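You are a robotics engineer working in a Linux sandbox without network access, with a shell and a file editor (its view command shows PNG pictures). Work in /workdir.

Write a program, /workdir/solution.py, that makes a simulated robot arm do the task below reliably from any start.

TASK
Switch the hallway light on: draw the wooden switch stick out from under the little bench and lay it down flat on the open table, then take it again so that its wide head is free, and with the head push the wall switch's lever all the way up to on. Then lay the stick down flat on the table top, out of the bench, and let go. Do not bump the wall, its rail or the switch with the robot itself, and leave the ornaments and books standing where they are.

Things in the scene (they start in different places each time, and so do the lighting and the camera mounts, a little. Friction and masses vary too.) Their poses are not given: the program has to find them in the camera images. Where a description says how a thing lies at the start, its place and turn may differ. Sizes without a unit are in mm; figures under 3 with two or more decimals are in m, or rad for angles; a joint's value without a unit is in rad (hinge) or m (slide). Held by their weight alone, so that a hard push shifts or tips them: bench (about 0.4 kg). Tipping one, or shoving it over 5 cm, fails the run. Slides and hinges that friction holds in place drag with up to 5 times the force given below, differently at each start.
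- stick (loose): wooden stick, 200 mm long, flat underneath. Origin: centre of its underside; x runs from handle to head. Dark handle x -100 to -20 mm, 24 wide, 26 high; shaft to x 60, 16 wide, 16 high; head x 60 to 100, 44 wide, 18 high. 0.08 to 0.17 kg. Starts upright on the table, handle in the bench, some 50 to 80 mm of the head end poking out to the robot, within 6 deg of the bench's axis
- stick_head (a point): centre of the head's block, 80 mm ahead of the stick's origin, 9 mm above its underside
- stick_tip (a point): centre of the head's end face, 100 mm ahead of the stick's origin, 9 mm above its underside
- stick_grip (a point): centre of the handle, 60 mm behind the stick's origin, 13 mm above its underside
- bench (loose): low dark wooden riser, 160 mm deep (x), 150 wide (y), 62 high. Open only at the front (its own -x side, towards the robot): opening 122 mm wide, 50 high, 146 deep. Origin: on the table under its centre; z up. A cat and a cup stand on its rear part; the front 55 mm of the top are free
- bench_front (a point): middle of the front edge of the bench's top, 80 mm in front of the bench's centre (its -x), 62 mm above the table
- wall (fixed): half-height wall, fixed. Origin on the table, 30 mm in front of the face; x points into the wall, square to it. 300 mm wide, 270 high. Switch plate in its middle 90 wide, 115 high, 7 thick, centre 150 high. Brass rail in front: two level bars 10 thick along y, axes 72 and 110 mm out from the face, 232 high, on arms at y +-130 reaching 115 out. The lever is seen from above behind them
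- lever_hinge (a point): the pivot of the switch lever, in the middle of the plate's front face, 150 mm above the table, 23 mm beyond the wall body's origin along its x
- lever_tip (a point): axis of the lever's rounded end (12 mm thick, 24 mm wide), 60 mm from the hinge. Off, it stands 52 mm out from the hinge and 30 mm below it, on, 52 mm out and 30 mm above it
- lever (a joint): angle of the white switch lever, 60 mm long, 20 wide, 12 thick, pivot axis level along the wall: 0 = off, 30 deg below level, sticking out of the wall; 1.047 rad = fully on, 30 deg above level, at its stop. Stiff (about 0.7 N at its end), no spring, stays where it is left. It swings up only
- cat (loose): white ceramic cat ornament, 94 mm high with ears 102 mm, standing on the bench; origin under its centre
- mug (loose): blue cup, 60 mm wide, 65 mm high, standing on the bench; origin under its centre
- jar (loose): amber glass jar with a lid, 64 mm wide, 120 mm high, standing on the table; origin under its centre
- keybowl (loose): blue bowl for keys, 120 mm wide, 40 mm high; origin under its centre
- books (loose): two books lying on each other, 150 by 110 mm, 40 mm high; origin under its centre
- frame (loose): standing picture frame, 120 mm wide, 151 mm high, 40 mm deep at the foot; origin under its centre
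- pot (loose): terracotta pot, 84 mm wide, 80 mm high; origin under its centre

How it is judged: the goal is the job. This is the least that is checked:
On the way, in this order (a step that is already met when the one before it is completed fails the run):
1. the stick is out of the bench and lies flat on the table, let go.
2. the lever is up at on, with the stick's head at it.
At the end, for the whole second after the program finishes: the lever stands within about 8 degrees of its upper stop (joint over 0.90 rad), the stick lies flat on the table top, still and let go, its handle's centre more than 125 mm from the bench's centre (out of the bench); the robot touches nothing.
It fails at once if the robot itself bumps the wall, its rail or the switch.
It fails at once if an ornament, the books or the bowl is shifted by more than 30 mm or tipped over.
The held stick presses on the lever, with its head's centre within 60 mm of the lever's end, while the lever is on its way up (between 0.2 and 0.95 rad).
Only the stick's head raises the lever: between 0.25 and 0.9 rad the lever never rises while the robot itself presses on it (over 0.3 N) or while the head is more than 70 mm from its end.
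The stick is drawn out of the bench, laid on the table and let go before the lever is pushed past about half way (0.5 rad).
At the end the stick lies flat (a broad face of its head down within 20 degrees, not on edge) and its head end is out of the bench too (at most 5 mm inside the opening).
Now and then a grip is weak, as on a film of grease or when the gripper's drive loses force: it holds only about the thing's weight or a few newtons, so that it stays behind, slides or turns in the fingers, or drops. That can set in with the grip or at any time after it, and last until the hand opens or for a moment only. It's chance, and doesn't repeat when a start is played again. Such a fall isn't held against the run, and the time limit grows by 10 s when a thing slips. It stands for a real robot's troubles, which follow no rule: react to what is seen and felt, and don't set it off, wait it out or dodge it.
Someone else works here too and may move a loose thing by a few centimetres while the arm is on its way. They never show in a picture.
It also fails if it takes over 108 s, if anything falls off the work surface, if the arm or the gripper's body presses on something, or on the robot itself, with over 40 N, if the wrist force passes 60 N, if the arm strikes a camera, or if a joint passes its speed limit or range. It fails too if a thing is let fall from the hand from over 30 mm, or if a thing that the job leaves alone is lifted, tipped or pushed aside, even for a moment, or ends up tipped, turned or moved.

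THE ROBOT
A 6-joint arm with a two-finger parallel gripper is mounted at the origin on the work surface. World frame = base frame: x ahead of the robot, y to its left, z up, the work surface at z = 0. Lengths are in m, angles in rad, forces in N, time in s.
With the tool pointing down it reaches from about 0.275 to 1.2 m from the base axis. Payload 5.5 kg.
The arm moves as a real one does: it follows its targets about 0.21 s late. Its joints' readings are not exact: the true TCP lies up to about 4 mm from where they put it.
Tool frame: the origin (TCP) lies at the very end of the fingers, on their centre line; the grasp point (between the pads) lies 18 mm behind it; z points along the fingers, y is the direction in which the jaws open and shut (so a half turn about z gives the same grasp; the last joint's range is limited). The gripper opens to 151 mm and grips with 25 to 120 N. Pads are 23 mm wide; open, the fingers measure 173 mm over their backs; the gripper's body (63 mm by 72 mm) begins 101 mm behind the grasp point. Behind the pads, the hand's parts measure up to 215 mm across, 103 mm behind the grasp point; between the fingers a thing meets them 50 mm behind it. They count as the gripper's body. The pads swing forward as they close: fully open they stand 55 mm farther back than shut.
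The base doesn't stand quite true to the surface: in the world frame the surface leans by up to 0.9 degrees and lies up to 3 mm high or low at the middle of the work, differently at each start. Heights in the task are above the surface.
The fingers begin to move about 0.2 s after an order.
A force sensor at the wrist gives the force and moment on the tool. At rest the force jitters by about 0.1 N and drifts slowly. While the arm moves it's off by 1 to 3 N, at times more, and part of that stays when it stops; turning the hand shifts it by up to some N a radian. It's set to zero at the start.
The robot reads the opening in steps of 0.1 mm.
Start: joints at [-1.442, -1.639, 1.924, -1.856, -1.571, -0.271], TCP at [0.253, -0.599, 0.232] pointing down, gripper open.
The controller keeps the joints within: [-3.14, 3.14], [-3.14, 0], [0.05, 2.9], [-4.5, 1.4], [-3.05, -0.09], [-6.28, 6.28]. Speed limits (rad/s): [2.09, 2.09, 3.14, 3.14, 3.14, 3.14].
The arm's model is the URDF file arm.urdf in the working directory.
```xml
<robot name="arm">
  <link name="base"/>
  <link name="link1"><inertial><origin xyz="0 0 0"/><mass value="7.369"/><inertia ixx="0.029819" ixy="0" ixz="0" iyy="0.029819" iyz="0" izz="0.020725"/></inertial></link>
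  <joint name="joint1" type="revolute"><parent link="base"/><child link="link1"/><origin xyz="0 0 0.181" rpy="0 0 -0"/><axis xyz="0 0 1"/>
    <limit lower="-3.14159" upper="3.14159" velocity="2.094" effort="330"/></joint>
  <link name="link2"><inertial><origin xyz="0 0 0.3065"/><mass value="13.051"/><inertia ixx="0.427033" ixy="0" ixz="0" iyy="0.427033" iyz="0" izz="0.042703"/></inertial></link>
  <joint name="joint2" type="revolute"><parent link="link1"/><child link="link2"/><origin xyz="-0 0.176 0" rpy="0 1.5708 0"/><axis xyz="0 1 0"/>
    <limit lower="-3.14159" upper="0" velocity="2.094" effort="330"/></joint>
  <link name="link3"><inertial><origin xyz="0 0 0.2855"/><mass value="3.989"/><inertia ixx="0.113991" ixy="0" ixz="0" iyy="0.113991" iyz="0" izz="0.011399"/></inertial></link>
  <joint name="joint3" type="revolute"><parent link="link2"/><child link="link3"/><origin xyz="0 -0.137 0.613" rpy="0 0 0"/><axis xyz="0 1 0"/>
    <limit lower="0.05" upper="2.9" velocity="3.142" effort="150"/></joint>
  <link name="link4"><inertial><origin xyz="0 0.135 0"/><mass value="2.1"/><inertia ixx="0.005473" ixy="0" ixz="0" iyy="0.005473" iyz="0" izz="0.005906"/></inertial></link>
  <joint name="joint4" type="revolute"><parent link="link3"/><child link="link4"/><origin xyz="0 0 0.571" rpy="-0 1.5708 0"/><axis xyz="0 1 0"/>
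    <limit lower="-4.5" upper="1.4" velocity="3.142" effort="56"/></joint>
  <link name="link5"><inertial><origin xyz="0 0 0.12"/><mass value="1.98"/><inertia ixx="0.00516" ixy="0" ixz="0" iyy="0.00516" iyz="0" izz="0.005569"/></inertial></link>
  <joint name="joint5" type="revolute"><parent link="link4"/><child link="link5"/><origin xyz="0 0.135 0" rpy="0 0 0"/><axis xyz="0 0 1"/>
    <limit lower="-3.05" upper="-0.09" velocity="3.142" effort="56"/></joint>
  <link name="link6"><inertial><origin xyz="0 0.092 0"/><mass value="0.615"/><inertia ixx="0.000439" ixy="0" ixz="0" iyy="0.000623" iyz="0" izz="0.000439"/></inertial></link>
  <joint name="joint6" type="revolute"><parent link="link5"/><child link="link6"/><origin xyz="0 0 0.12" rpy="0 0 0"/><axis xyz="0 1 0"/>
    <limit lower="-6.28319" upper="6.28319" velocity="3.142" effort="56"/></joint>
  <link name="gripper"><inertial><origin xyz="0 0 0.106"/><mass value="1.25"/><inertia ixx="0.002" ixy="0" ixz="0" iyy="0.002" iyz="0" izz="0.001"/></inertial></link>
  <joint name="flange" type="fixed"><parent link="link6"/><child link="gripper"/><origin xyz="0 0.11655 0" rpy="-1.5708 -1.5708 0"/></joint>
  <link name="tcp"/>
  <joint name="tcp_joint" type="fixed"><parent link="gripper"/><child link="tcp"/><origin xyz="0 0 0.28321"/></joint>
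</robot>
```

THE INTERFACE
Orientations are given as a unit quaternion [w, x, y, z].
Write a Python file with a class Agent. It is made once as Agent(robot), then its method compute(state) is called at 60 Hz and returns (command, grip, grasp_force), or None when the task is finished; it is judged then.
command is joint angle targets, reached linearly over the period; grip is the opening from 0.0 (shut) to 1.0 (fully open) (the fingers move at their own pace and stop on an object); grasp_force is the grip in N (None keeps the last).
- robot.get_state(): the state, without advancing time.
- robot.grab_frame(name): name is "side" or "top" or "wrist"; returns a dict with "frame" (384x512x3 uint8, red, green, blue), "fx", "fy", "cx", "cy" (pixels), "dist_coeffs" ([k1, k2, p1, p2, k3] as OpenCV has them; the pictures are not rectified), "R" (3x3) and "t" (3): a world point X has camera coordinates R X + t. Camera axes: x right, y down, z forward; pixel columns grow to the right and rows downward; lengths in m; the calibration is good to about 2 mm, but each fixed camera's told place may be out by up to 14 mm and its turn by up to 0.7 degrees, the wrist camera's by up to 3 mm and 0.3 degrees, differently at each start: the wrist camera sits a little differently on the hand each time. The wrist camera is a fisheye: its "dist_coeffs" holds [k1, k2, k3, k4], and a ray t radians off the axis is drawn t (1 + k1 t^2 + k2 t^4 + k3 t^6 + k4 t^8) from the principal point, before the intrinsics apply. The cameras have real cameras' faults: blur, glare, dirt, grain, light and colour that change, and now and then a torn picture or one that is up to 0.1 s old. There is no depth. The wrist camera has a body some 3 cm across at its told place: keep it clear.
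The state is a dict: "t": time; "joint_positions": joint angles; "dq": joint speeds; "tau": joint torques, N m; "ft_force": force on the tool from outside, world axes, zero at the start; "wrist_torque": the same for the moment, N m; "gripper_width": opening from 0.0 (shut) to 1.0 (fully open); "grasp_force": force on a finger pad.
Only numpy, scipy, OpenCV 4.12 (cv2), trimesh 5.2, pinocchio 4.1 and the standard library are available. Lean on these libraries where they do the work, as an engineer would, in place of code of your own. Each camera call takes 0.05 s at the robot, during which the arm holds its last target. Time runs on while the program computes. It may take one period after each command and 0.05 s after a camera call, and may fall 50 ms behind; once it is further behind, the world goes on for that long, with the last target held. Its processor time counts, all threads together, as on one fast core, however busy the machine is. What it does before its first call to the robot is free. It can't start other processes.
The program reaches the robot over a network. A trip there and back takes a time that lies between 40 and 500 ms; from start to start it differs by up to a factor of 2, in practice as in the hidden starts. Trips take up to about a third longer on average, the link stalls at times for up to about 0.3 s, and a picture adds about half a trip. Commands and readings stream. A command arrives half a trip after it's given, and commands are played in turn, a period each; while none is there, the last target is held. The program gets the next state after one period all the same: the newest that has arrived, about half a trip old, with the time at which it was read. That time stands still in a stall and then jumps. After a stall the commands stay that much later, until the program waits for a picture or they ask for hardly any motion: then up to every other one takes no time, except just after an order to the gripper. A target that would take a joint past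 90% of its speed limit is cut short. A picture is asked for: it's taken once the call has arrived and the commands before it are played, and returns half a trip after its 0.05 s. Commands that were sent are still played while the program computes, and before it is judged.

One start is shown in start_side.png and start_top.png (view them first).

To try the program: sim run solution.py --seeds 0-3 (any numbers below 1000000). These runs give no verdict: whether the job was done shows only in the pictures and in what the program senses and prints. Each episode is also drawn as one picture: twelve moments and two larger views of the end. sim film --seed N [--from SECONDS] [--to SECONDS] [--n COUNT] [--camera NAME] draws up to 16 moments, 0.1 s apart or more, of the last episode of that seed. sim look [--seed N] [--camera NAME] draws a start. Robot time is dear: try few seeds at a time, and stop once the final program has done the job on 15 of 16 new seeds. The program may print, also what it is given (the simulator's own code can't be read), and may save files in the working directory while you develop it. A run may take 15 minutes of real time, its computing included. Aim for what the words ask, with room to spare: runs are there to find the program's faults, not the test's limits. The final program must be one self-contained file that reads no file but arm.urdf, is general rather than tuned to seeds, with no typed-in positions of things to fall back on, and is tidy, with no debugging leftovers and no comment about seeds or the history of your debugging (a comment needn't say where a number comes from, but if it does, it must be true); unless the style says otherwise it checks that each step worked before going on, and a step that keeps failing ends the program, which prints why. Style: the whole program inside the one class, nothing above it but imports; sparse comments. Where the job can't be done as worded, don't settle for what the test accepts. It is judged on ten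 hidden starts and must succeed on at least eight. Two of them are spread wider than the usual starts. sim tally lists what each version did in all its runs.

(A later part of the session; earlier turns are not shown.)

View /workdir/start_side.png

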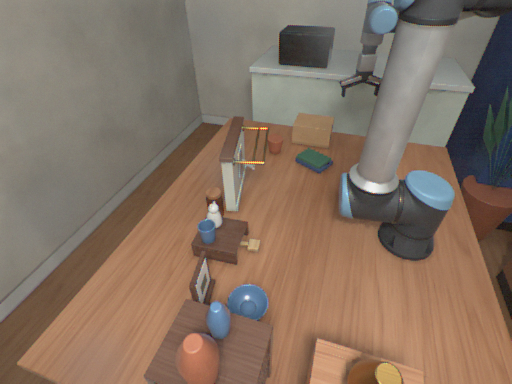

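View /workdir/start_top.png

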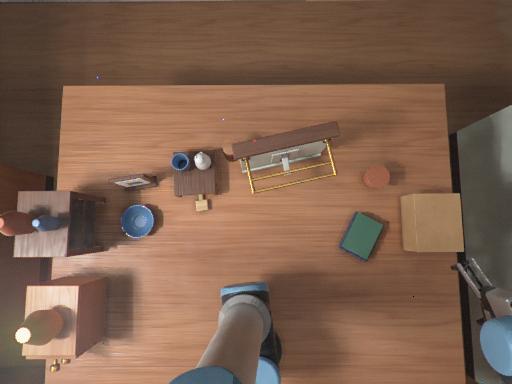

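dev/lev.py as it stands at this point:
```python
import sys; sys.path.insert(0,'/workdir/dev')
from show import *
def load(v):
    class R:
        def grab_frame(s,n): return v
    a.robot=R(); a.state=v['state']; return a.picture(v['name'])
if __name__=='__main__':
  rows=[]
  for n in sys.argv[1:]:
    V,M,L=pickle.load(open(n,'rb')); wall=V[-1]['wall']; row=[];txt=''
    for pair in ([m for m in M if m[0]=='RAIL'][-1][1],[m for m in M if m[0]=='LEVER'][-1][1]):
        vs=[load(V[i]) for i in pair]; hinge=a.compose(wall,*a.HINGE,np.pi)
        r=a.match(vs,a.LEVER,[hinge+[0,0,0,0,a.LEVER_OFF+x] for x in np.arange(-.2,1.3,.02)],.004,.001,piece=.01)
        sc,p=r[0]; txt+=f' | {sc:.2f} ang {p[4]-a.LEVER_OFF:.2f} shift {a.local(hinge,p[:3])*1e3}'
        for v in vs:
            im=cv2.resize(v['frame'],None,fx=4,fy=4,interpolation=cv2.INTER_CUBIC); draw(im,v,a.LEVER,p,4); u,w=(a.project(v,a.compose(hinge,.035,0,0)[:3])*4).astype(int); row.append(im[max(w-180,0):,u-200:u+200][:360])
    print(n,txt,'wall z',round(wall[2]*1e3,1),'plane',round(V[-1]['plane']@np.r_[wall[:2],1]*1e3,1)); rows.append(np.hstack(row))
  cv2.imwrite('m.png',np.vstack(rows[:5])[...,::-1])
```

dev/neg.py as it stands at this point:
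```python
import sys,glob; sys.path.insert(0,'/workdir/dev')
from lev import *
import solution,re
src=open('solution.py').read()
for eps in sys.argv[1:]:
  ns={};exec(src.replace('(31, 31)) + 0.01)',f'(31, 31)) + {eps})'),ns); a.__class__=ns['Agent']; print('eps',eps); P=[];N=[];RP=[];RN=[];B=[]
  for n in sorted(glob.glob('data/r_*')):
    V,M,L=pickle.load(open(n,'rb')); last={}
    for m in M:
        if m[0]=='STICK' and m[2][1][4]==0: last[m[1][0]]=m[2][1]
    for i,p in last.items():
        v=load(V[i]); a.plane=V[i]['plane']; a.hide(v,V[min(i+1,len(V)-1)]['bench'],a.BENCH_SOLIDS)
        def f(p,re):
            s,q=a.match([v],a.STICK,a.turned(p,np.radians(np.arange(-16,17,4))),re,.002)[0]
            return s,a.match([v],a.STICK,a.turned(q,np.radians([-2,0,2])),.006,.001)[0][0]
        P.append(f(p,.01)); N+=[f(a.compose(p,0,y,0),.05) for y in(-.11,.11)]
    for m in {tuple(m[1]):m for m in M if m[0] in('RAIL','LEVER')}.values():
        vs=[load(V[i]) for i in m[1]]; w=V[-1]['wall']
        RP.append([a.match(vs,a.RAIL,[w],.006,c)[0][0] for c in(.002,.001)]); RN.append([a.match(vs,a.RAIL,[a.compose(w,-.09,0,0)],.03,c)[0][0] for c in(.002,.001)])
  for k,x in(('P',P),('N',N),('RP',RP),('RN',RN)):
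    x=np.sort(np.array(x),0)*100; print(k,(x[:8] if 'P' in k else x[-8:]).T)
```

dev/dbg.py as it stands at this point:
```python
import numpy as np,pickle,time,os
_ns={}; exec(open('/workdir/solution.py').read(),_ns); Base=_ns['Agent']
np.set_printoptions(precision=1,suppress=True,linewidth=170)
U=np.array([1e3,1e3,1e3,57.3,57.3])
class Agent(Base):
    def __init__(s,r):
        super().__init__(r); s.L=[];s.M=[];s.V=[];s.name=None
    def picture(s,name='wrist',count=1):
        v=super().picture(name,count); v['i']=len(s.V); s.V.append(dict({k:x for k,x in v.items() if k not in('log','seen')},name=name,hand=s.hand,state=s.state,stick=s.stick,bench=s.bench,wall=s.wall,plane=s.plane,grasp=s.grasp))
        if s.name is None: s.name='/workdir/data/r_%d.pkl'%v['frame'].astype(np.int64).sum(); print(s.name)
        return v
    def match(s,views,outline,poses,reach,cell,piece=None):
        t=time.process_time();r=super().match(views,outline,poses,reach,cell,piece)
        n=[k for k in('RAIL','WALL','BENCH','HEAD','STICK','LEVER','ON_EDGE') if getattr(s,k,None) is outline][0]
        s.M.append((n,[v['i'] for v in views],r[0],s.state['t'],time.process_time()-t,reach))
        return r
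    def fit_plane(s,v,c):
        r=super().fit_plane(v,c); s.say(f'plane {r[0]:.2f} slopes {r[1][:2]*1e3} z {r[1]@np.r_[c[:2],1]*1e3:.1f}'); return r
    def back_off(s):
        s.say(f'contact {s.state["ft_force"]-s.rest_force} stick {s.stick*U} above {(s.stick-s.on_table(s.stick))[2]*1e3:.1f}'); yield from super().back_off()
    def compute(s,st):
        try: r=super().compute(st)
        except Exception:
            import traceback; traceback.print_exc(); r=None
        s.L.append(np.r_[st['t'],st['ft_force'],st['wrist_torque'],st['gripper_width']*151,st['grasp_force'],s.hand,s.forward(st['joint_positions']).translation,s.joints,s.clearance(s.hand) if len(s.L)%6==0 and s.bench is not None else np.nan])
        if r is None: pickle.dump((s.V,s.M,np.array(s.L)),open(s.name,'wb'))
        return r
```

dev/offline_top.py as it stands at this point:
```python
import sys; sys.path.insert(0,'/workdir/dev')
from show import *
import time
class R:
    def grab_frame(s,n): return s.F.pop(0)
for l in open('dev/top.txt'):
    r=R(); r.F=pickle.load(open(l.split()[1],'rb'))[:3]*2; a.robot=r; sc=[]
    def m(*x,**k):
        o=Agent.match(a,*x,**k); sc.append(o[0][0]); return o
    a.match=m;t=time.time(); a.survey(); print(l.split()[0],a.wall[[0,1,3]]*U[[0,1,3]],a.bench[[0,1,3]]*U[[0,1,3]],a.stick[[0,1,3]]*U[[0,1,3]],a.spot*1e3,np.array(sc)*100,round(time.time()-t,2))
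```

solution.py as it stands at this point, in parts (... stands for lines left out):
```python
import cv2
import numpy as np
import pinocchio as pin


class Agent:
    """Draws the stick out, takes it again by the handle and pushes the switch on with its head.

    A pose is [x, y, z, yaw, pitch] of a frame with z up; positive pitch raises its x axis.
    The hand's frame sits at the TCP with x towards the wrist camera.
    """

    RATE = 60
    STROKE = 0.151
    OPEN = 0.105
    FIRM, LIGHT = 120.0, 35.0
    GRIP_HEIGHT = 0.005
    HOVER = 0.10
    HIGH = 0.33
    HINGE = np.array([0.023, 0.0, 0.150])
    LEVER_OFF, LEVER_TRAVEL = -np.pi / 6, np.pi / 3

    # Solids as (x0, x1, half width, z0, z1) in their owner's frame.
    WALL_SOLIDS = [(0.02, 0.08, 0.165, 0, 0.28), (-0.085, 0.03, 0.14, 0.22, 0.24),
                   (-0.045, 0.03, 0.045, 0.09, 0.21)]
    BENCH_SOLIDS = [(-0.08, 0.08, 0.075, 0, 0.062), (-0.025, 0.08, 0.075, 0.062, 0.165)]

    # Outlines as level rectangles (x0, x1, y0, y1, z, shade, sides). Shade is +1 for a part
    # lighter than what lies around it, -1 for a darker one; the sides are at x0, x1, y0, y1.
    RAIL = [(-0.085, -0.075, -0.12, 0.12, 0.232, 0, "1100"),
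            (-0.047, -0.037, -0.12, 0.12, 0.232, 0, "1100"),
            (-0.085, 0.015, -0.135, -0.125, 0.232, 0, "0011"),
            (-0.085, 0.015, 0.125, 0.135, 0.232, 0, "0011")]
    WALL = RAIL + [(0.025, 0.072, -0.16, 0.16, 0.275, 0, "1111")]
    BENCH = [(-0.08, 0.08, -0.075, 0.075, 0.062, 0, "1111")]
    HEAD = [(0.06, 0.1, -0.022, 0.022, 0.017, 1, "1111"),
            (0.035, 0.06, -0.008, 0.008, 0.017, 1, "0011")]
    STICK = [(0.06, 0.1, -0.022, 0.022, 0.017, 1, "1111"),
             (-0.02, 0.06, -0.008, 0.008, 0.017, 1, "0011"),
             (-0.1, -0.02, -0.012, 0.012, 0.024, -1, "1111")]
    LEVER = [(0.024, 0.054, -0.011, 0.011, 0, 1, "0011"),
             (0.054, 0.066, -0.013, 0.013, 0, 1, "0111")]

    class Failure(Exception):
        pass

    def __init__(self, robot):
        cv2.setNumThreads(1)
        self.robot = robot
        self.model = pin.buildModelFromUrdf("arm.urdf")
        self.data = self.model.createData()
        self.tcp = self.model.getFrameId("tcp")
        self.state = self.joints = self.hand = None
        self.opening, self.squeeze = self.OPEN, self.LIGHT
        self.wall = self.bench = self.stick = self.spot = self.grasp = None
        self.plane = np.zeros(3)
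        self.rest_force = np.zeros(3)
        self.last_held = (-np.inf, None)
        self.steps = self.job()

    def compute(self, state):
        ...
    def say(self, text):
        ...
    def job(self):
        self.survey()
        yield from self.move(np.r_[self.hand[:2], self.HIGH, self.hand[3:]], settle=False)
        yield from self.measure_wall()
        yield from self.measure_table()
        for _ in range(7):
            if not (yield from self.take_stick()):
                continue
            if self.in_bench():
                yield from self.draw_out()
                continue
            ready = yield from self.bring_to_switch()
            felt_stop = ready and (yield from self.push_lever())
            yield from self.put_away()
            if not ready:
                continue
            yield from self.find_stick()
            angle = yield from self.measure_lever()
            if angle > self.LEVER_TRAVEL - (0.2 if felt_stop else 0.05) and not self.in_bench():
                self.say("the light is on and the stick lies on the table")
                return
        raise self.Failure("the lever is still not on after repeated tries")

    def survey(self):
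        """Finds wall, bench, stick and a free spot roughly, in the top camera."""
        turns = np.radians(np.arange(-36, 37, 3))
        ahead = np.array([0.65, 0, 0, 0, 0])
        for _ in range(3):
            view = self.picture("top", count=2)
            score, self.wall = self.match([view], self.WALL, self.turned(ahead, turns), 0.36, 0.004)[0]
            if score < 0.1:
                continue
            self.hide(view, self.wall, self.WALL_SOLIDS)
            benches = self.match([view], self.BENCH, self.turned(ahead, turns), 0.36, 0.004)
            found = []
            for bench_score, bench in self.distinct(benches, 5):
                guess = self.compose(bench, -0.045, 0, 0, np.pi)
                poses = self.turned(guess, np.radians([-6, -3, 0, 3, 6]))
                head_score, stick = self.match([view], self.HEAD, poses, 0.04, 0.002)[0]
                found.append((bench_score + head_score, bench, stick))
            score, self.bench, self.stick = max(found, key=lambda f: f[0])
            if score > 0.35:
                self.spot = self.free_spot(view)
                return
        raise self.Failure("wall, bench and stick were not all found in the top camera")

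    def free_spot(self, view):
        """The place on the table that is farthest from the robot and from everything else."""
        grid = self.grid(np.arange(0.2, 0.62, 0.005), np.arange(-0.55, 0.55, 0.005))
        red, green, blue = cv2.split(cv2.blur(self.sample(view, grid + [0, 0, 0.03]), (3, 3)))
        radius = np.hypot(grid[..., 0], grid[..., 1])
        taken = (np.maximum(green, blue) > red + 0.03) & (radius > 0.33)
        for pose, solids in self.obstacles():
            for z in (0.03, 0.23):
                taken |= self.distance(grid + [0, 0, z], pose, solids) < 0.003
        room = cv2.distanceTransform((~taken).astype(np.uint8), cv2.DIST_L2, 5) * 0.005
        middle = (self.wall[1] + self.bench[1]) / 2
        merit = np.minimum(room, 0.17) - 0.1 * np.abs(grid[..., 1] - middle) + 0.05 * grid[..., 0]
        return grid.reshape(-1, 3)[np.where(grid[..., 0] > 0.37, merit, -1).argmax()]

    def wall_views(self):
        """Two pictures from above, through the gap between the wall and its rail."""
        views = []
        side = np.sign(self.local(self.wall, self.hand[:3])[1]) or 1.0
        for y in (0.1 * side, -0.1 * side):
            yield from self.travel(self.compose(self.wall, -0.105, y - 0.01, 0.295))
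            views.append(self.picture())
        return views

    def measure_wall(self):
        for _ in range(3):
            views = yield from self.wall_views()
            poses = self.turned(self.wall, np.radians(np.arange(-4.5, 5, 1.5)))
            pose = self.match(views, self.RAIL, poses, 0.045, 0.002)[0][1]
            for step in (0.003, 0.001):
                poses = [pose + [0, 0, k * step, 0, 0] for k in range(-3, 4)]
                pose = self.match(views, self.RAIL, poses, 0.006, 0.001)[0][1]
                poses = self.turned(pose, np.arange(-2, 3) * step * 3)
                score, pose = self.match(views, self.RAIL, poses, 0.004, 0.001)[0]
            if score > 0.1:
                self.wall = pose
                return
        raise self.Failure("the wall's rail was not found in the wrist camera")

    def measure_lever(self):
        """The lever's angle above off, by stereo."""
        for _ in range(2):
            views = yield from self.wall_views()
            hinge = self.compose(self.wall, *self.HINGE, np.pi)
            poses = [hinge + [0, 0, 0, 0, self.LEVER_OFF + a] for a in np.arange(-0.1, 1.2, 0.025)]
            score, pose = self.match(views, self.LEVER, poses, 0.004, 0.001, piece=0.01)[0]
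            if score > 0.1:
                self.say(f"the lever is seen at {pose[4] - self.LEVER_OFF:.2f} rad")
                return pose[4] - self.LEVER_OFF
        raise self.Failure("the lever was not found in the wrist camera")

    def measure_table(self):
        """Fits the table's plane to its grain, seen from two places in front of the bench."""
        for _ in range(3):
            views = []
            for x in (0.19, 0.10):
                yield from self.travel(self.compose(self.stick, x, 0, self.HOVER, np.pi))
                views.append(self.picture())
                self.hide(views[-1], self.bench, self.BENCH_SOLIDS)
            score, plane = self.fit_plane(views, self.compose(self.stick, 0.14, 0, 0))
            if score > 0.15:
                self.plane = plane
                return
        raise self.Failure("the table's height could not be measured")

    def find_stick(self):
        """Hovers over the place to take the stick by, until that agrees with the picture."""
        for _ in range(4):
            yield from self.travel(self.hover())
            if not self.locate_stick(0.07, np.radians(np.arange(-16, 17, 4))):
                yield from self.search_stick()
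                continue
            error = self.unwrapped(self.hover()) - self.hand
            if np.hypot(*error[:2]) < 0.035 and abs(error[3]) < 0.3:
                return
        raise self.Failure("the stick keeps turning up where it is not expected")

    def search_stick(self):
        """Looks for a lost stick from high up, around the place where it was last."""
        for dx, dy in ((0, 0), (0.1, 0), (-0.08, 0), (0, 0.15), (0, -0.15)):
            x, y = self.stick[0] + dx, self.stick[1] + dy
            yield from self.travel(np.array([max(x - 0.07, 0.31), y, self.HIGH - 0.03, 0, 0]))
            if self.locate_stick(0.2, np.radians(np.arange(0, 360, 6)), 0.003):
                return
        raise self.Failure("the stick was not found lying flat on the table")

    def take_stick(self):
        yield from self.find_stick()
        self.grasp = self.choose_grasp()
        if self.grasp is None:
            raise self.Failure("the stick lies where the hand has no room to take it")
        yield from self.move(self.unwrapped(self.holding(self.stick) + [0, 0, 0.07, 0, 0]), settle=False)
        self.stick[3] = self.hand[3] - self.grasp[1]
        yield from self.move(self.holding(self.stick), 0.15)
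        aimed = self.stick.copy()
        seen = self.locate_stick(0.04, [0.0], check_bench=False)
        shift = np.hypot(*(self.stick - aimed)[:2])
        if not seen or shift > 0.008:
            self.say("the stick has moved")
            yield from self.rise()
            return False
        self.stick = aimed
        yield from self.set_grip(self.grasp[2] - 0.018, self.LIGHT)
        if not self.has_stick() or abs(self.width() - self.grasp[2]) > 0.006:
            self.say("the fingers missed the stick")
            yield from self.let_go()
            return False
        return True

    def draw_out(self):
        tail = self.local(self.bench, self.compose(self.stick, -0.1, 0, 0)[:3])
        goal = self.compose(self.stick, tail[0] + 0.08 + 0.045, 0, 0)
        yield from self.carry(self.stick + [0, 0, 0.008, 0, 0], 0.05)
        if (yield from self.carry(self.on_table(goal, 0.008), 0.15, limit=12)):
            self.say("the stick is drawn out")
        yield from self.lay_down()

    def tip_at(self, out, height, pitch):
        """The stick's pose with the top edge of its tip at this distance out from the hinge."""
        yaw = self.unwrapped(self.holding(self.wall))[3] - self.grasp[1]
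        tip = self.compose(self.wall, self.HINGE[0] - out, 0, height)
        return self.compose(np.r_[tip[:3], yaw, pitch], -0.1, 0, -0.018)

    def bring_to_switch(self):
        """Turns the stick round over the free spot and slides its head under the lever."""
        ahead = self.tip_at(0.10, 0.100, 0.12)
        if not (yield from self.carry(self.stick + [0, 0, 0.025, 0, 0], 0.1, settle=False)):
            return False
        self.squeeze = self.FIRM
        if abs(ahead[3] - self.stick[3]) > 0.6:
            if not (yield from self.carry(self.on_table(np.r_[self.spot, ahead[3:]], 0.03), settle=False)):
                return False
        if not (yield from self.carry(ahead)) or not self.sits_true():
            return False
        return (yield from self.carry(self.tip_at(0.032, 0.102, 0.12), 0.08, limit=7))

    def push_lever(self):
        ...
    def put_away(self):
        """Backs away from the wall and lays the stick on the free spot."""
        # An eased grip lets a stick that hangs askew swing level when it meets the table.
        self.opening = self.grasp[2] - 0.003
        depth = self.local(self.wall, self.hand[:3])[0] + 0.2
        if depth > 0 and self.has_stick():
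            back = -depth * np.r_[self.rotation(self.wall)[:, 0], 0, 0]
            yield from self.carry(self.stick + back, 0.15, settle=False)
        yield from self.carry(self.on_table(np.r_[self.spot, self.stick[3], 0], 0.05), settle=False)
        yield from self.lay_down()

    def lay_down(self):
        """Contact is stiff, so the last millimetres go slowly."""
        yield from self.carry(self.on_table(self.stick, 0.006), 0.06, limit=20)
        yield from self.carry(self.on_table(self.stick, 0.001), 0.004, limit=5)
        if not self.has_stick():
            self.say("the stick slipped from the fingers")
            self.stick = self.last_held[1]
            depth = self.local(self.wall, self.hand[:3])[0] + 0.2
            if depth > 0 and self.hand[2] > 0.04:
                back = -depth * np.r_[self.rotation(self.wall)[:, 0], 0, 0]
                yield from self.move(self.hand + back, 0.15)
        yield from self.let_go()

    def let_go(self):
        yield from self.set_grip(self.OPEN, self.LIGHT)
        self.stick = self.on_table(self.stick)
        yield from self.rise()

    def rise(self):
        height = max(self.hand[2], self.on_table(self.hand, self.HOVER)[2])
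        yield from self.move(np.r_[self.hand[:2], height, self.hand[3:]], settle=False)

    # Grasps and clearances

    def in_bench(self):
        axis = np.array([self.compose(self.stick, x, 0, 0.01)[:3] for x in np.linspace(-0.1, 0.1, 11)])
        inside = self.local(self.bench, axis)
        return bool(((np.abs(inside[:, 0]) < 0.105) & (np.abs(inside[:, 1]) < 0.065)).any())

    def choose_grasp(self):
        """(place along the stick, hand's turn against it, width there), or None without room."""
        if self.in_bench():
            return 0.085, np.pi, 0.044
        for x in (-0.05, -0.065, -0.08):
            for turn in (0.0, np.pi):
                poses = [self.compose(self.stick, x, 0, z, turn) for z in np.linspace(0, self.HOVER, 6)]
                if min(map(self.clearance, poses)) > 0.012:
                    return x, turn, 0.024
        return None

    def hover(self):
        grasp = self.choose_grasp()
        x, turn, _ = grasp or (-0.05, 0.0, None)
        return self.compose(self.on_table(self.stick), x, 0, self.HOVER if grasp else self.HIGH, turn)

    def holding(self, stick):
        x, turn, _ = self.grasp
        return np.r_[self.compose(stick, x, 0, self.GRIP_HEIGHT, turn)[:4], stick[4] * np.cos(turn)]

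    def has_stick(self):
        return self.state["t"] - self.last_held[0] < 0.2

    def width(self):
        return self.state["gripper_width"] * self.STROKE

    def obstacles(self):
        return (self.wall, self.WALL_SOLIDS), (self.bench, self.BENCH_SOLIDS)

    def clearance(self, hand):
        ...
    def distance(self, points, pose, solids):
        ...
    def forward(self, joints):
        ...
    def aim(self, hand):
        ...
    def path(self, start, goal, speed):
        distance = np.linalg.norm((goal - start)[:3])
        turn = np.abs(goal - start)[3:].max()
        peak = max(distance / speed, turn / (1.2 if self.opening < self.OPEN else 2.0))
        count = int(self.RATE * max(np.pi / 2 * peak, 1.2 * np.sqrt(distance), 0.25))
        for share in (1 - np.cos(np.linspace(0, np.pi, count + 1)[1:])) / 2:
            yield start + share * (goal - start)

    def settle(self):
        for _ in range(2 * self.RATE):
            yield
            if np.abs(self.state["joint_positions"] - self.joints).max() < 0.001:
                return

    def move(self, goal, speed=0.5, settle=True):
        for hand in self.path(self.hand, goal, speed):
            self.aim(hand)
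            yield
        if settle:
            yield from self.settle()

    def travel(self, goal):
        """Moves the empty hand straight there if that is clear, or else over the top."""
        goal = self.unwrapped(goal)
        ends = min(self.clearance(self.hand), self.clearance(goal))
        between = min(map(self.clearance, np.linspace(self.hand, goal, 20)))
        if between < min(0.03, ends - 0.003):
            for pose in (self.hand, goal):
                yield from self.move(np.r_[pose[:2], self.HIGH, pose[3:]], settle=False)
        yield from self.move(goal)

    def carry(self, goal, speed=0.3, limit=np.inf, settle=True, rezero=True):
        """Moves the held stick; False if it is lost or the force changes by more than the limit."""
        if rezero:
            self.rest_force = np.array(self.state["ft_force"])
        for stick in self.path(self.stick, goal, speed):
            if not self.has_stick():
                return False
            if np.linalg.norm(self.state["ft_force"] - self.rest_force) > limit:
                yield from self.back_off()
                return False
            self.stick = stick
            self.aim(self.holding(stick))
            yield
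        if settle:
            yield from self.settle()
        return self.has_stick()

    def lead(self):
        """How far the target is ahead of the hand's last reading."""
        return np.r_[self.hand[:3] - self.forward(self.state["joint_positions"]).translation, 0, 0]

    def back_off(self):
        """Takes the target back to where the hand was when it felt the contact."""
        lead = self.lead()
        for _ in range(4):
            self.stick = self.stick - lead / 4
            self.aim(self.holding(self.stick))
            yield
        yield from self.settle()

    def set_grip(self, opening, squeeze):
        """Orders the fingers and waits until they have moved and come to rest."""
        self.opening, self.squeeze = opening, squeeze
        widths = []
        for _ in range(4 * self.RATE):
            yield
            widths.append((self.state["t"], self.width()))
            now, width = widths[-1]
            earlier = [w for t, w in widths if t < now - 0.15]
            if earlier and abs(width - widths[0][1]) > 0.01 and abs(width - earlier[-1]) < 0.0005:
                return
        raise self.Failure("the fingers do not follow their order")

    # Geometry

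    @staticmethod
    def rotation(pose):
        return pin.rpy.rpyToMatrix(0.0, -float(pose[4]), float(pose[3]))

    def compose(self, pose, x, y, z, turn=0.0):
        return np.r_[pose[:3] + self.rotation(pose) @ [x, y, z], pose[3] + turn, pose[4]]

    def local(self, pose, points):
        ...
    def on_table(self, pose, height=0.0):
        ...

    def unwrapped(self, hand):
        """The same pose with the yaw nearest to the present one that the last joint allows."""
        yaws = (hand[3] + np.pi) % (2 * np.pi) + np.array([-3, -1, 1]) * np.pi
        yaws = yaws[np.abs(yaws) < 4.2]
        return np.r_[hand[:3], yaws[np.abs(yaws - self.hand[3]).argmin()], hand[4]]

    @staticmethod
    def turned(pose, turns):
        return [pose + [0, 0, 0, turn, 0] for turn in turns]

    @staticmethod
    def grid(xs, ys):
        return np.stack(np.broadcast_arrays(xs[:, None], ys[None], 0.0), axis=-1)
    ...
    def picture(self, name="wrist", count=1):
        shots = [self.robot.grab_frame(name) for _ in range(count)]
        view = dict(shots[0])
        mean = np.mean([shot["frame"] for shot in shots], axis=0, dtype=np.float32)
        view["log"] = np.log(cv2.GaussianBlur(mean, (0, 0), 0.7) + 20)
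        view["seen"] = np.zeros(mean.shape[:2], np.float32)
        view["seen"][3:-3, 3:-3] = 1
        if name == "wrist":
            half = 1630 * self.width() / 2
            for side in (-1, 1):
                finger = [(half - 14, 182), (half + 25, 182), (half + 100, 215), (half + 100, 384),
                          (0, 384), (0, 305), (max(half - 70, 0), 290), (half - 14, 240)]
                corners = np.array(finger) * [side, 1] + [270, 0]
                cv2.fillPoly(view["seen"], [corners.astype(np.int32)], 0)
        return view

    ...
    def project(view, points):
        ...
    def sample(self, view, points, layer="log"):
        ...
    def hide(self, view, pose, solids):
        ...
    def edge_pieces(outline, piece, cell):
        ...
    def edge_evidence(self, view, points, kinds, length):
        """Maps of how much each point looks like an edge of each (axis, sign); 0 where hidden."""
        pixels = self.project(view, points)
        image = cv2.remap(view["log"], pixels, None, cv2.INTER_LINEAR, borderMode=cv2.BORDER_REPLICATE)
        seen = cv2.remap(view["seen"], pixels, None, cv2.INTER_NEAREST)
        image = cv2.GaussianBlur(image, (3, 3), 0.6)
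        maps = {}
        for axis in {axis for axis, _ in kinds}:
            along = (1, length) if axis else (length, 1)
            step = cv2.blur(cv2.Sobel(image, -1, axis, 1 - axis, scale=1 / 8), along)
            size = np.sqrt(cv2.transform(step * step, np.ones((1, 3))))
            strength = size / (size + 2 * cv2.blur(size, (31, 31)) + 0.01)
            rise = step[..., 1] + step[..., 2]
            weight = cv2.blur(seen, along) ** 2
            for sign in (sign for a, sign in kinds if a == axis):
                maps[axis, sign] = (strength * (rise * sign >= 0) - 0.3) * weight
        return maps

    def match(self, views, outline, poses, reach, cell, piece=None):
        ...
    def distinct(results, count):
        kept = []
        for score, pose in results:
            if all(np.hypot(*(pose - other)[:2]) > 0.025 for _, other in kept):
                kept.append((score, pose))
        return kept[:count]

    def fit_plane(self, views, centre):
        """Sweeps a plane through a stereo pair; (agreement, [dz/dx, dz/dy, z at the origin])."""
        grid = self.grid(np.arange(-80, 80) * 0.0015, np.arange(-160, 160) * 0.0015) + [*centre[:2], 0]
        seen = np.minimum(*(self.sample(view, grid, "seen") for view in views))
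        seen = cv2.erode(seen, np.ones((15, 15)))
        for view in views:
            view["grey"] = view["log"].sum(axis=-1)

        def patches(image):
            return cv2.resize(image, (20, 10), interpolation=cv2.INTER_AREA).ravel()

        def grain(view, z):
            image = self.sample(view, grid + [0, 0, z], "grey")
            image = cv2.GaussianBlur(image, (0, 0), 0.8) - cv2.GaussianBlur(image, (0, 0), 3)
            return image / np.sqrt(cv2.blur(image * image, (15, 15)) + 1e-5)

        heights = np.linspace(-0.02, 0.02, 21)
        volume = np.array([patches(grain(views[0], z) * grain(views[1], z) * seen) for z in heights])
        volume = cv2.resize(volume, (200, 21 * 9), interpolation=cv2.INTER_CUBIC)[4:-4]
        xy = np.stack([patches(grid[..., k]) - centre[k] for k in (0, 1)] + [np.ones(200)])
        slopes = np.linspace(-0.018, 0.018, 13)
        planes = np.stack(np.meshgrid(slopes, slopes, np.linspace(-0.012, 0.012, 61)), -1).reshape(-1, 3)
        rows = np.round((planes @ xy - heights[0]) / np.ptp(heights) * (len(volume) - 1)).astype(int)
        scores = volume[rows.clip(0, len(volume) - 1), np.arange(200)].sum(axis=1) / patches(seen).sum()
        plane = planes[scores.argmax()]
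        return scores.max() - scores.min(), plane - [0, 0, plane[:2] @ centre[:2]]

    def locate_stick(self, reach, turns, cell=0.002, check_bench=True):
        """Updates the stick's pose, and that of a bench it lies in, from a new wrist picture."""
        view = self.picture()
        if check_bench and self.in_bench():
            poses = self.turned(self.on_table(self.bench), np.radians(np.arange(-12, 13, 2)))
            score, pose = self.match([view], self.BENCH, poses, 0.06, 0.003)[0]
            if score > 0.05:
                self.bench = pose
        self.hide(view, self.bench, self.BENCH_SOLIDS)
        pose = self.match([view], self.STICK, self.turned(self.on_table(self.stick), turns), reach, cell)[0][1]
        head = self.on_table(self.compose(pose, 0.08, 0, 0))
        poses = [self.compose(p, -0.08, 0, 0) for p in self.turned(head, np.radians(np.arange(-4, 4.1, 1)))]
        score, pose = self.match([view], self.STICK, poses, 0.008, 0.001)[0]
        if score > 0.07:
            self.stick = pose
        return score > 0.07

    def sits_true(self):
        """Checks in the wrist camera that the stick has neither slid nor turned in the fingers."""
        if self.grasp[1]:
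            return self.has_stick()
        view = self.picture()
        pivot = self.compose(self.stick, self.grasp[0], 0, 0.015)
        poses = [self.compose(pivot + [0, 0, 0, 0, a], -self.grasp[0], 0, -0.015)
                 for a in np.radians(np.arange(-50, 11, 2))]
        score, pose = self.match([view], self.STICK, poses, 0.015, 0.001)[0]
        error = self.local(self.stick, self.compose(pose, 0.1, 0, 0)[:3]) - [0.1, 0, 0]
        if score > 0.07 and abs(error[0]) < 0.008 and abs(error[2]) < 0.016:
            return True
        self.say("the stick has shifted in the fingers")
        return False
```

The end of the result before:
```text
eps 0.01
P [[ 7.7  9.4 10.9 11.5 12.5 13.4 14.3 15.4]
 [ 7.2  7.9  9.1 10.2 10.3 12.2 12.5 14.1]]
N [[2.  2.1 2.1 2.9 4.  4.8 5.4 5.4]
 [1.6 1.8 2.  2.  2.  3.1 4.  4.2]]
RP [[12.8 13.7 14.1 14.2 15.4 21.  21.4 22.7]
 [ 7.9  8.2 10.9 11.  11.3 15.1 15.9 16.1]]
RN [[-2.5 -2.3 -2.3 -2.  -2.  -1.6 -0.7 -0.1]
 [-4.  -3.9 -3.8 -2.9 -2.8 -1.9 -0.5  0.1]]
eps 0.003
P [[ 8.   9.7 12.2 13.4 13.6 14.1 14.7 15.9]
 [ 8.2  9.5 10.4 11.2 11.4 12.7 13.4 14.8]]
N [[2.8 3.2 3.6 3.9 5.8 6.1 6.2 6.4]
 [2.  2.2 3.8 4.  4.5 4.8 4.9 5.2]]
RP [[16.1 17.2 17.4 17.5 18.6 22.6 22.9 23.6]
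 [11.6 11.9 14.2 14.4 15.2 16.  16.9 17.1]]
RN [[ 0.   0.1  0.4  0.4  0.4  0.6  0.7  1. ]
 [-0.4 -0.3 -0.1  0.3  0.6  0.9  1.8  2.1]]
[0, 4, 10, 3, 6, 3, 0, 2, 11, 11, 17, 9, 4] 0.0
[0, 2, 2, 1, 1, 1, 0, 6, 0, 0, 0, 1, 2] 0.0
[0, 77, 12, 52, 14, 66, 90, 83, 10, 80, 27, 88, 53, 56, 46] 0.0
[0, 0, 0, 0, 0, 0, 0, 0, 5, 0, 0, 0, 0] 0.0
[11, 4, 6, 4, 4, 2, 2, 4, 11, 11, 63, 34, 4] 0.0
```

```bash
cd /workdir; cp solution.py dev/v1_solution.py; python3 - <<'E'
s=open('solution.py').read()
def R(a,b):
    global s
    assert s.count(a)==1,a
    s=s.replace(a,b)
def B(a,b,new):
    global s
    i=s.index(a);j=s.index(b,i); s=s[:i]+new+s[j:]
R("import pinocchio as pin\n","import pinocchio as pin\nfrom scipy.spatial import cKDTree\n")
R("OPEN = 0.105","OPEN = 0.076")
R("    GRIP_HEIGHT = 0.005\n","")
R("""    HEAD = [(0.06, 0.1, -0.022, 0.022, 0.017, 1, "1111"),
            (0.035, 0.06, -0.008, 0.008, 0.017, 1, "0011")]
    STICK = [(0.06, 0.1, -0.022, 0.022, 0.017, 1, "1111"),
             (-0.02, 0.06, -0.008, 0.008, 0.017, 1, "0011"),
             (-0.1, -0.02, -0.012, 0.012, 0.024, -1, "1111")]
""","""    HEAD = [(0.06, 0.1, -0.022, 0.022, 0.017, 1, "1111")]
    HEAD_END = HEAD + [(0.035, 0.06, -0.008, 0.008, 0.017, 1, "0011")]
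    STICK = HEAD + [(-0.02, 0.06, -0.008, 0.008, 0.017, 1, "0011"),
                    (-0.1, -0.02, -0.012, 0.012, 0.024, -1, "1111")]
""")
R("self.HEAD, poses, 0.04","self.HEAD_END, poses, 0.04")
R("""    BENCH_SOLIDS =""","""    WALL_PARTS = [WALL_SOLIDS[0], (-0.085, -0.075, 0.135, 0.227, 0.237),
                  (-0.047, -0.037, 0.135, 0.227, 0.237), (-0.043, 0.03, 0.012, 0.114, 0.186)]
    RAIL_ARM = [(-0.085, 0.03, 0.005, 0.227, 0.237)]
    BENCH_SOLIDS =""")
R("    class Failure(Exception):","""    # Place along the stick, the hand's turn against it, the width there, the TCP's height.
    Grasp = namedtuple("Grasp", "x turn width height")

    class Failure(Exception):""")
s="from collections import namedtuple\n\n"+s
R("self.spot = self.grasp = None","self.spot = self.clutter = self.grasp = None")
R("(0.2 if felt_stop","(0.15 if felt_stop")
R("""                self.spot = self.free_spot(view)
""","""                self.clutter = self.find_clutter(view)
                self.spot = self.free_spot()
""")
B("    def free_spot","    def wall_views",'''    def find_clutter(self, view):
        """Points of the table covered by things that are not the colour of wood."""
        grid = self.grid(np.arange(0.2, 0.8, 0.005), np.arange(-0.6, 0.6, 0.005)) + [0, 0, 0.03]
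        red, green, blue = cv2.split(cv2.medianBlur(self.sample(view, grid), 5))
        beyond_robot = np.hypot(grid[..., 0], grid[..., 1]) > 0.33
        return cKDTree(grid[(np.maximum(green, blue) > red + 0.03) & beyond_robot][:, :2])

    def free_spot(self):
        """A place within easy reach, between bench and wall, with room to turn the stick."""
        places = self.grid(np.arange(0.37, 0.5, 0.01), np.arange(-0.3, 0.3, 0.01)).reshape(-1, 3)
        room = [self.distance(places + [0, 0, z], *thing) for thing in self.obstacles() for z in (0.03, 0.23)]
        room = np.min(room + [self.clutter.query(places[:, :2])[0]], axis=0)
        middle = (self.wall[1] + self.bench[1]) / 2
        merit = np.minimum(room, 0.17) - 0.1 * np.abs(places[:, 1] - middle) + 0.05 * places[:, 0]
        return np.r_[places[merit.argmax()], 0, 0]

''')
R("""            if score > 0.1:
                self.wall = pose""","""            if score > 0.05:
                self.wall = pose""")
B("    def measure_table","    def draw_out",'''    def measure_table(self):
        """Fits the table's plane to its grain, in stereo, at the free spot and at the bench."""
        points = []
        for site in (self.spot, self.compose(self.stick, 0.11, 0, 0, np.pi)):
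            for attempt in range(3):
                views = []
                for x in (-0.075, 0.01):
                    yield from self.travel(self.compose(site, x, 0, self.HOVER + 0.04 * attempt))
                    views.append(self.picture())
                    self.hide_furniture(views[-1])
                score, found = self.sweep_table(views, self.compose(site, 0.03, 0, 0))
                if score > 0.2:
                    break
            else:
                raise self.Failure("the table's height could not be measured")
            points.extend(found)
        points = np.array(points)
        self.plane = np.linalg.lstsq(np.c_[points[:, :2], np.ones(len(points))], points[:, 2])[0]

    def find_stick(self):
        """Hovers over the place to take the stick by, until that agrees with the picture."""
        turns = np.radians(np.arange(-20, 21, 4))
        for _ in range(4):
            hover = self.hover()
            # The second viewpoint gets away from glare.
            for pose in (hover, self.compose(hover, -0.04, 0, 0.08)):
                yield from self.travel(pose)
                if self.locate_stick(0.07, turns):
                    break
            else:
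                yield from self.search_stick()
                continue
            error = self.hover() - hover
            if np.hypot(*error[:2]) < 0.035 and np.cos(error[3]) > 0.95:
                return
        raise self.Failure("the stick keeps turning up where it is not expected")

    def search_stick(self):
        """Looks for a lost stick from high up, around the place where it was last."""
        for dx, dy in ((0, 0), (0.1, 0), (-0.08, 0), (0, 0.15), (0, -0.15)):
            x, y = self.stick[0] + dx, self.stick[1] + dy
            yield from self.travel(np.array([max(x - 0.07, 0.31), y, self.HIGH - 0.03, 0, 0]))
            if self.locate_stick(0.22, np.radians(np.arange(0, 360, 6)), 0.003):
                return
        raise self.Failure("the stick was not found lying flat on the table")

    def take_stick(self):
        yield from self.find_stick()
        self.grasp = self.choose_grasp()
        if self.grasp is None:
            raise self.Failure("the stick lies where the hand has no room to take it")
        yield from self.travel(self.holding(self.stick) + [0, 0, 0.08, 0, 0], settle=False)
        self.stick[3] = self.hand[3] - self.grasp.turn
        yield from self.move(self.holding(self.stick) + [0, 0, 0.02, 0, 0], 0.15)
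        view = self.picture()
        self.hide_furniture(view)
        if np.hypot(*(self.match([view], self.STICK, [self.stick], 0.04, 0.002)[0][1] - self.stick)[:2]) > 0.008:
            self.say("the stick has moved")
            yield from self.rise()
            return False
        yield from self.move(self.holding(self.stick), 0.06, settle=False)
        yield from self.set_grip(self.grasp.width - 0.018)
        if not self.has_stick() or abs(self.width() - self.grasp.width) > 0.006:
            self.say("the fingers missed the stick")
            yield from self.let_go()
            return False
        return True

''')
B("    def draw_out","    def tip_at",'''    def draw_out(self):
        """Pulls the handle straight out, swinging the head aside only if it needs the room."""
        tail = self.compose(self.stick, -0.1, 0, 0)
        tail = self.compose(tail, self.local(self.bench, tail[:3])[0] + 0.08 + 0.045, 0, 0)

        def cost(pose):
            head = self.compose(pose, self.grasp.x, 0, 0)[:2]
            tight = max(0.09 - self.clutter.query(head)[0], 0) + max(0.3 - np.hypot(*head), 0)
            return tight + 0.01 * abs(pose[3] - tail[3])

        goal = min((self.compose(p, 0.1, 0, 0) for p in self.turned(tail, np.linspace(-0.4, 0.4, 9))), key=cost)
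        yield from self.carry(self.stick + [0, 0, 0.008, 0, 0], 0.05)
        if (yield from self.carry(self.on_table(goal, 0.008), 0.15, limit=10)):
            self.say("the stick is drawn out")
        yield from self.lay_down()

''')
R("np.r_[self.spot, ahead[3:]]","np.r_[self.spot[:3], ahead[3:]]")
R("np.r_[self.spot, self.stick[3], 0]","np.r_[self.spot[:3], self.stick[3:]]")
R("self.grasp[2] - 0.003","self.grasp.width - 0.0023")
B("        depth = self.local(self.wall, self.hand[:3])[0] + 0.2\n        if depth > 0 and self.has","        yield from self.carry(self.on_table(np.r_[self.spot[:3], self.stick","        yield from self.carry(self.stick + self.retreat(), 0.15, settle=False)\n")
B("            depth = self.local","        yield from self.let_go()\n\n    def let_go","""            yield from self.move(self.hand + self.retreat(), 0.15, settle=False)
""")
R("    def let_go(self):",'''    def retreat(self):
        """The step that takes a hand in front of the switch well clear of the rail."""
        x, y, _ = self.local(self.wall, self.hand[:3])
        depth = max(x + 0.2, 0) if abs(y) < 0.1 else 0
        return -depth * np.r_[self.rotation(self.wall)[:, 0], 0, 0]

    def let_go(self):''')
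R("self.set_grip(self.OPEN, self.LIGHT)","self.set_grip(self.OPEN)")
R("def set_grip(self, opening, squeeze)","def set_grip(self, opening)")
R("self.opening, self.squeeze = opening, squeeze","self.opening, self.squeeze = opening, self.LIGHT")
R("self.on_table(self.stick, 0.001), 0.004","self.on_table(self.stick), 0.005")
R("[*self.hand[:2]","") if False else None
R("""        yield from self.move(np.r_[self.hand[:2], height, self.hand[3:]], settle=False)""","""        yield from self.move(np.r_[self.hand[:2], height, self.hand[3:]], 0.25, settle=False)""")
B("    def choose_grasp","    def has_stick",'''    def choose_grasp(self):
        """By the head while in the bench, else by the handle; None if the hand has no room."""
        if self.in_bench():
            poking = -0.08 - self.local(self.bench, self.compose(self.stick, 0.1, 0, 0)[:3])[0]
            return self.Grasp(np.clip(0.138 - poking, 0.083, 0.104), np.pi, 0.044, 0.005)
        for x in (-0.05, -0.065, -0.08):
            for turn in (0.0, np.pi):
                poses = [self.compose(self.stick, x, 0, z, turn) for z in np.linspace(0, self.HOVER, 6)]
                if min(map(self.clearance, poses)) > 0.012:
                    return self.Grasp(x, turn, 0.024, 0.007)
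        return None

    def hover(self):
        grasp, stick = self.choose_grasp(), self.on_table(self.stick)
        if grasp is None:
            return self.compose(stick, -0.05, 0, self.HIGH)
        return self.compose(stick, grasp.x, 0, self.HOVER, grasp.turn)

    def holding(self, stick):
        """The hand's pose that goes with this pose of the stick."""
        x, turn, _, height = self.grasp
        return np.r_[self.compose(stick, x, 0, height, turn)[:4], stick[4] * np.cos(turn)]

''')
R("""    def settle(self):
        for _ in range(2 * self.RATE):""","""    def settle(self, patience=2.0):
        for _ in range(int(patience * self.RATE)):""")
R("""            yield
        yield from self.settle()

    def set_grip""","""            yield
        yield from self.settle(0.6)

    def set_grip""")
R("def travel(self, goal):","def travel(self, goal, settle=True):")
R("        yield from self.move(goal)\n","        yield from self.move(goal, settle=settle)\n")
R("""        shots = [self.robot.grab_frame(name) for _ in range(count)]
""","""        shots = [self.robot.grab_frame(name) for _ in range(count)]
        while len(shots) < count + 3 and min(map(self.washed_out, shots)) > 0.35:
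            shots.append(self.robot.grab_frame(name))
        shots = sorted(shots, key=self.washed_out)[:count]
""")
R("""    @staticmethod
    def project""","""    @staticmethod
    def washed_out(shot):
        green = shot["frame"][::2, ::2, 1]
        return np.mean(green[:95, 65:200] > np.percentile(green, 99.5) - 10)

    @staticmethod
    def project""")
R("""    @staticmethod
    def edge_pieces""","""    def hide_furniture(self, view):
        self.hide(view, self.bench, self.BENCH_SOLIDS)
        self.hide(view, self.wall, self.WALL_PARTS)
        for y in (-0.13, 0.13):
            self.hide(view, self.compose(self.wall, 0, y, 0), self.RAIL_ARM)

    @staticmethod
    def edge_pieces""")
R("(31, 31)) + 0.01)","(31, 31)) + 0.005)")
R('''    def fit_plane(self, views, centre):
        """Sweeps a plane through a stereo pair; (agreement, [dz/dx, dz/dy, z at the origin])."""''','''    def sweep_table(self, views, centre):
        """Sweeps a plane through a stereo pair; how clear the best fit is, and points on it."""''')
R("""        plane = planes[scores.argmax()]
        return scores.max() - scores.min(), plane - [0, 0, plane[:2] @ centre[:2]]""","""        plane = planes[scores.argmax()]
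        around = xy[:2] @ patches(seen) / patches(seen).sum() + 0.04 * np.r_[np.eye(2), -np.eye(2)]
        return np.ptp(scores), np.c_[around + centre[:2], around @ plane[:2] + plane[2]]""")
B("    def locate_stick","    def sits_true",'''    def locate_stick(self, reach, turns, cell=0.002):
        """Updates the stick's pose, and that of a bench it lies in, from a new wrist picture."""
        view = self.picture()
        if self.in_bench():
            poses = self.turned(self.on_table(self.bench), np.radians(np.arange(-12, 13, 2)))
            score, pose = self.match([view], self.BENCH, poses, 0.06, 0.003)[0]
            if score > 0.04:
                self.bench = pose
        self.hide_furniture(view)
        pose = self.match([view], self.STICK, self.turned(self.on_table(self.stick), turns), reach, cell)[0][1]
        head = self.on_table(self.compose(pose, 0.08, 0, 0))
        poses = [self.compose(p, -0.08, 0, 0) for p in self.turned(head, np.radians(np.arange(-4, 4.1, 1)))]
        score, pose = self.match([view], self.STICK, poses, 0.008, 0.001)[0]
        head_score = self.match([view], self.HEAD, [pose], 0.002, 0.001)[0][0]
        if score < 0.04 or head_score < 0.05 or score + head_score < 0.22:
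            return False
        self.stick = pose
        return True

''')
R("if score > 0.07 and abs(error[0])","if score > 0.04 and abs(error[0])")
s=s.replace("self.grasp[1]","self.grasp.turn").replace("self.grasp[0]","self.grasp.x").replace("self.grasp[2]","self.grasp.width")
open('solution.py','w').write(s)
d=open('dev/dbg.py').read()
i=d.index("    def fit_plane");j=d.index("    def back_off")
d=d[:i]+"""    def sweep_table(s,v,c):
        r=super().sweep_table(v,c); P=r[1]; s.say(f'plane {r[0]:.2f} at {P.mean(0)*1e3} slopes {(P[:2,2]-P[2:,2])/.08*1e3}'); return r
"""+d[j:]
d=d.replace("'ON_EDGE'","'HEAD_END'").replace("grasp=s.grasp","grasp=s.grasp and tuple(s.grasp)")
open('dev/dbg.py','w').write(d)
d=open('dev/show.py').read().replace("n!='HEAD'","n!='HEAD_END'"); open('dev/show.py','w').write(d)
E
python3 dev/offline_top.py | cut -c1-140
cat > dev/neg.py <<'E'
import sys,glob; sys.path.insert(0,'/workdir/dev')
from lev import *
P=[];N=[]
for n in sorted(glob.glob('data/r_*')):
    V,M,L=pickle.load(open(n,'rb')); last={}
    for m in M:
        if m[0]=='STICK' and m[2][1][4]==0: last[m[1][0]]=m[2][1]
    for i,p in last.items():
        if V[i]['hand'][2]<.08: continue
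        v=load(V[i]); a.plane=V[i]['plane']; a.bench=V[min(i+1,len(V)-1)]['bench'];a.wall=V[-1]['wall']; a.hide_furniture(v)
        def f(p,re):
            s,q=a.match([v],a.STICK,a.turned(p,np.radians(np.arange(-16,17,4))),re,.002)[0]
            s,q=a.match([v],a.STICK,a.turned(q,np.radians([-2,0,2])),.006,.001)[0];h=a.match([v],a.HEAD,[q],.002,.001)[0][0]
            return s,h,s+h
        P.append(f(p,.01)); N+=[f(a.compose(p,0,y,0),.06) for y in(-.12,.12)]
for k,x in(('P',P),('N',N)):
    x=np.sort(np.array(x),0)*100; print(k,(x[:8] if 'P' in k else x[-8:]).T)
E
python3 dev/neg.py
```

```text
0 [ 659.1 -151.5  -15. ] [649.7 248.4  15. ] [611.4 253.1 198. ] [440.  50.   0.   0.   0.] [25.  19.  36.9 -5.1 -2.8 10.6 -4.4] 0.39
1 [622.2 226.4   9. ] [ 664.3 -108.9   -3. ] [610.1 -99.5 174. ] [390.  60.   0.   0.   0.] [22.  22.8 37.5 -4.6  1.5 -4.9 -5.4] 0.34
2 [ 628.3 -250.9  -15. ] [674.7 200.4 -15. ] [630.7 210.1 165. ] [420. -30.   0.   0.   0.] [22.1 22.2 39.7  2.2  1.4 39.3  0.9] 0.35
3 [632.6 179.3   3. ] [ 644.5 -213.8   -9. ] [ 595.  -201.6  168. ] [390. -20.   0.   0.   0.] [19.6 24.4 41.7 -1.1 35.2  3.5 -5.8] 0.36
4 [ 675.8 -175.7   -6. ] [654.4 160.   -3. ] [616.4 180.  177. ] [430. -10.   0.   0.   0.] [21.  26.2 37.8 -0.4 25.7 -2.7 -4.2] 0.34
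5 [646. 224.   0.] [ 609.4 -114.1  -12. ] [ 592.9 -100.3  168. ] [390.  50.   0.   0.   0.] [24.5 21.9 39.9 -1.7  9.4 -6.  -8.5] 0.36
6 [619.4 116.6   9. ] [ 658. -204.    0.] [ 604.4 -198.9  186. ] [380. -40.   0.   0.   0.] [16.1 20.7 38.   1.1  3.4  4.9  1.3] 0.35
7 [611.  188.4  -9. ] [ 634.9 -160.3    9. ] [ 588.3 -165.6  186. ] [370. -40.   0.   0.   0.] [22.  23.6 41.3 -3.8 -5.8  0.   1. ] 0.35
8 [ 670.5 -154.7    9. ] [681.1 134.6  -3. ] [638.3 138.7 174. ] [390. -10.   0.   0.   0.] [26.3 24.3 39.6 34.7 -3.8  7.4  4.4] 0.31
9 [659.2 141.7   6. ] [ 639.3 -166.     6. ] [ 606.9 -185.   189. ] [400. -10.   0.   0.   0.] [20.8 21.8 -1.8 37.2 -0.5 -0.1  5.8] 0.32
10 [ 667.  -148.5   -9. ] [667.2 172.8   9. ] [633.4 179.  186. ] [430.  10.   0.   0.   0.] [21.6 27.5 37.4 -3.6 15.6 -5.2 -2.1] 0.34
11 [ 626.4 -227.9  -18. ] [604.1 270.8  -3. ] [561.2 267.1 180. ] [440.  20.   0.   0.   0.] [19.5 22.2 36.7  0.8 -1.8 -8.4 -5.3] 0.33
12 [633.9 231.5   3. ] [ 673.3 -123.1   -6. ] [ 635.8 -132.2  168. ] [390.  50.   0.   0.   0.] [23.4 25.  36.3  2.   6.2  5.1  0. ] 0.34
13 [683.6 237.7  -9. ] [713.1 -95.4  -3. ] [ 677.5 -100.1  174. ] [410.  70.   0.   0.   0.] [24.5 21.1  8.3 36.  38.4  9.6 -0.5] 0.28
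14 [654.9 199.2   9. ] [ 653.9 -228.1    3. ] [ 612.1 -222.1  186. ] [430. -10.   0.   0.   0.] [26.8 24.1 39.5 -0.4 19.8 -4.2  0. ] 0.31
15 [ 648.7 -190.2  -15. ] [661.7 111.4  -6. ] [625.5 121.2 174. ] [420. -40.   0.   0.   0.] [26.5 28.3 36.8 -2.7 -4.5 -5.   0.9] 0.35
P [[ 9.4  9.4 14.6 15.1 16.7 16.9 20.9 21.7]
 [25.6 28.4 31.4 33.9 34.4 38.6 39.2 39.4]
 [34.9 37.7 52.3 54.5 55.5 56.5 57.2 59.7]]
N [[ 0.2  0.3  0.4  0.6  0.8  3.3  3.4  3.7]
 [ 5.6  6.2  6.5  8.9 10.5 11.1 11.5 11.7]
 [ 3.9  5.1  6.   8.2  9.3 13.7 14.8 15.1]]
```

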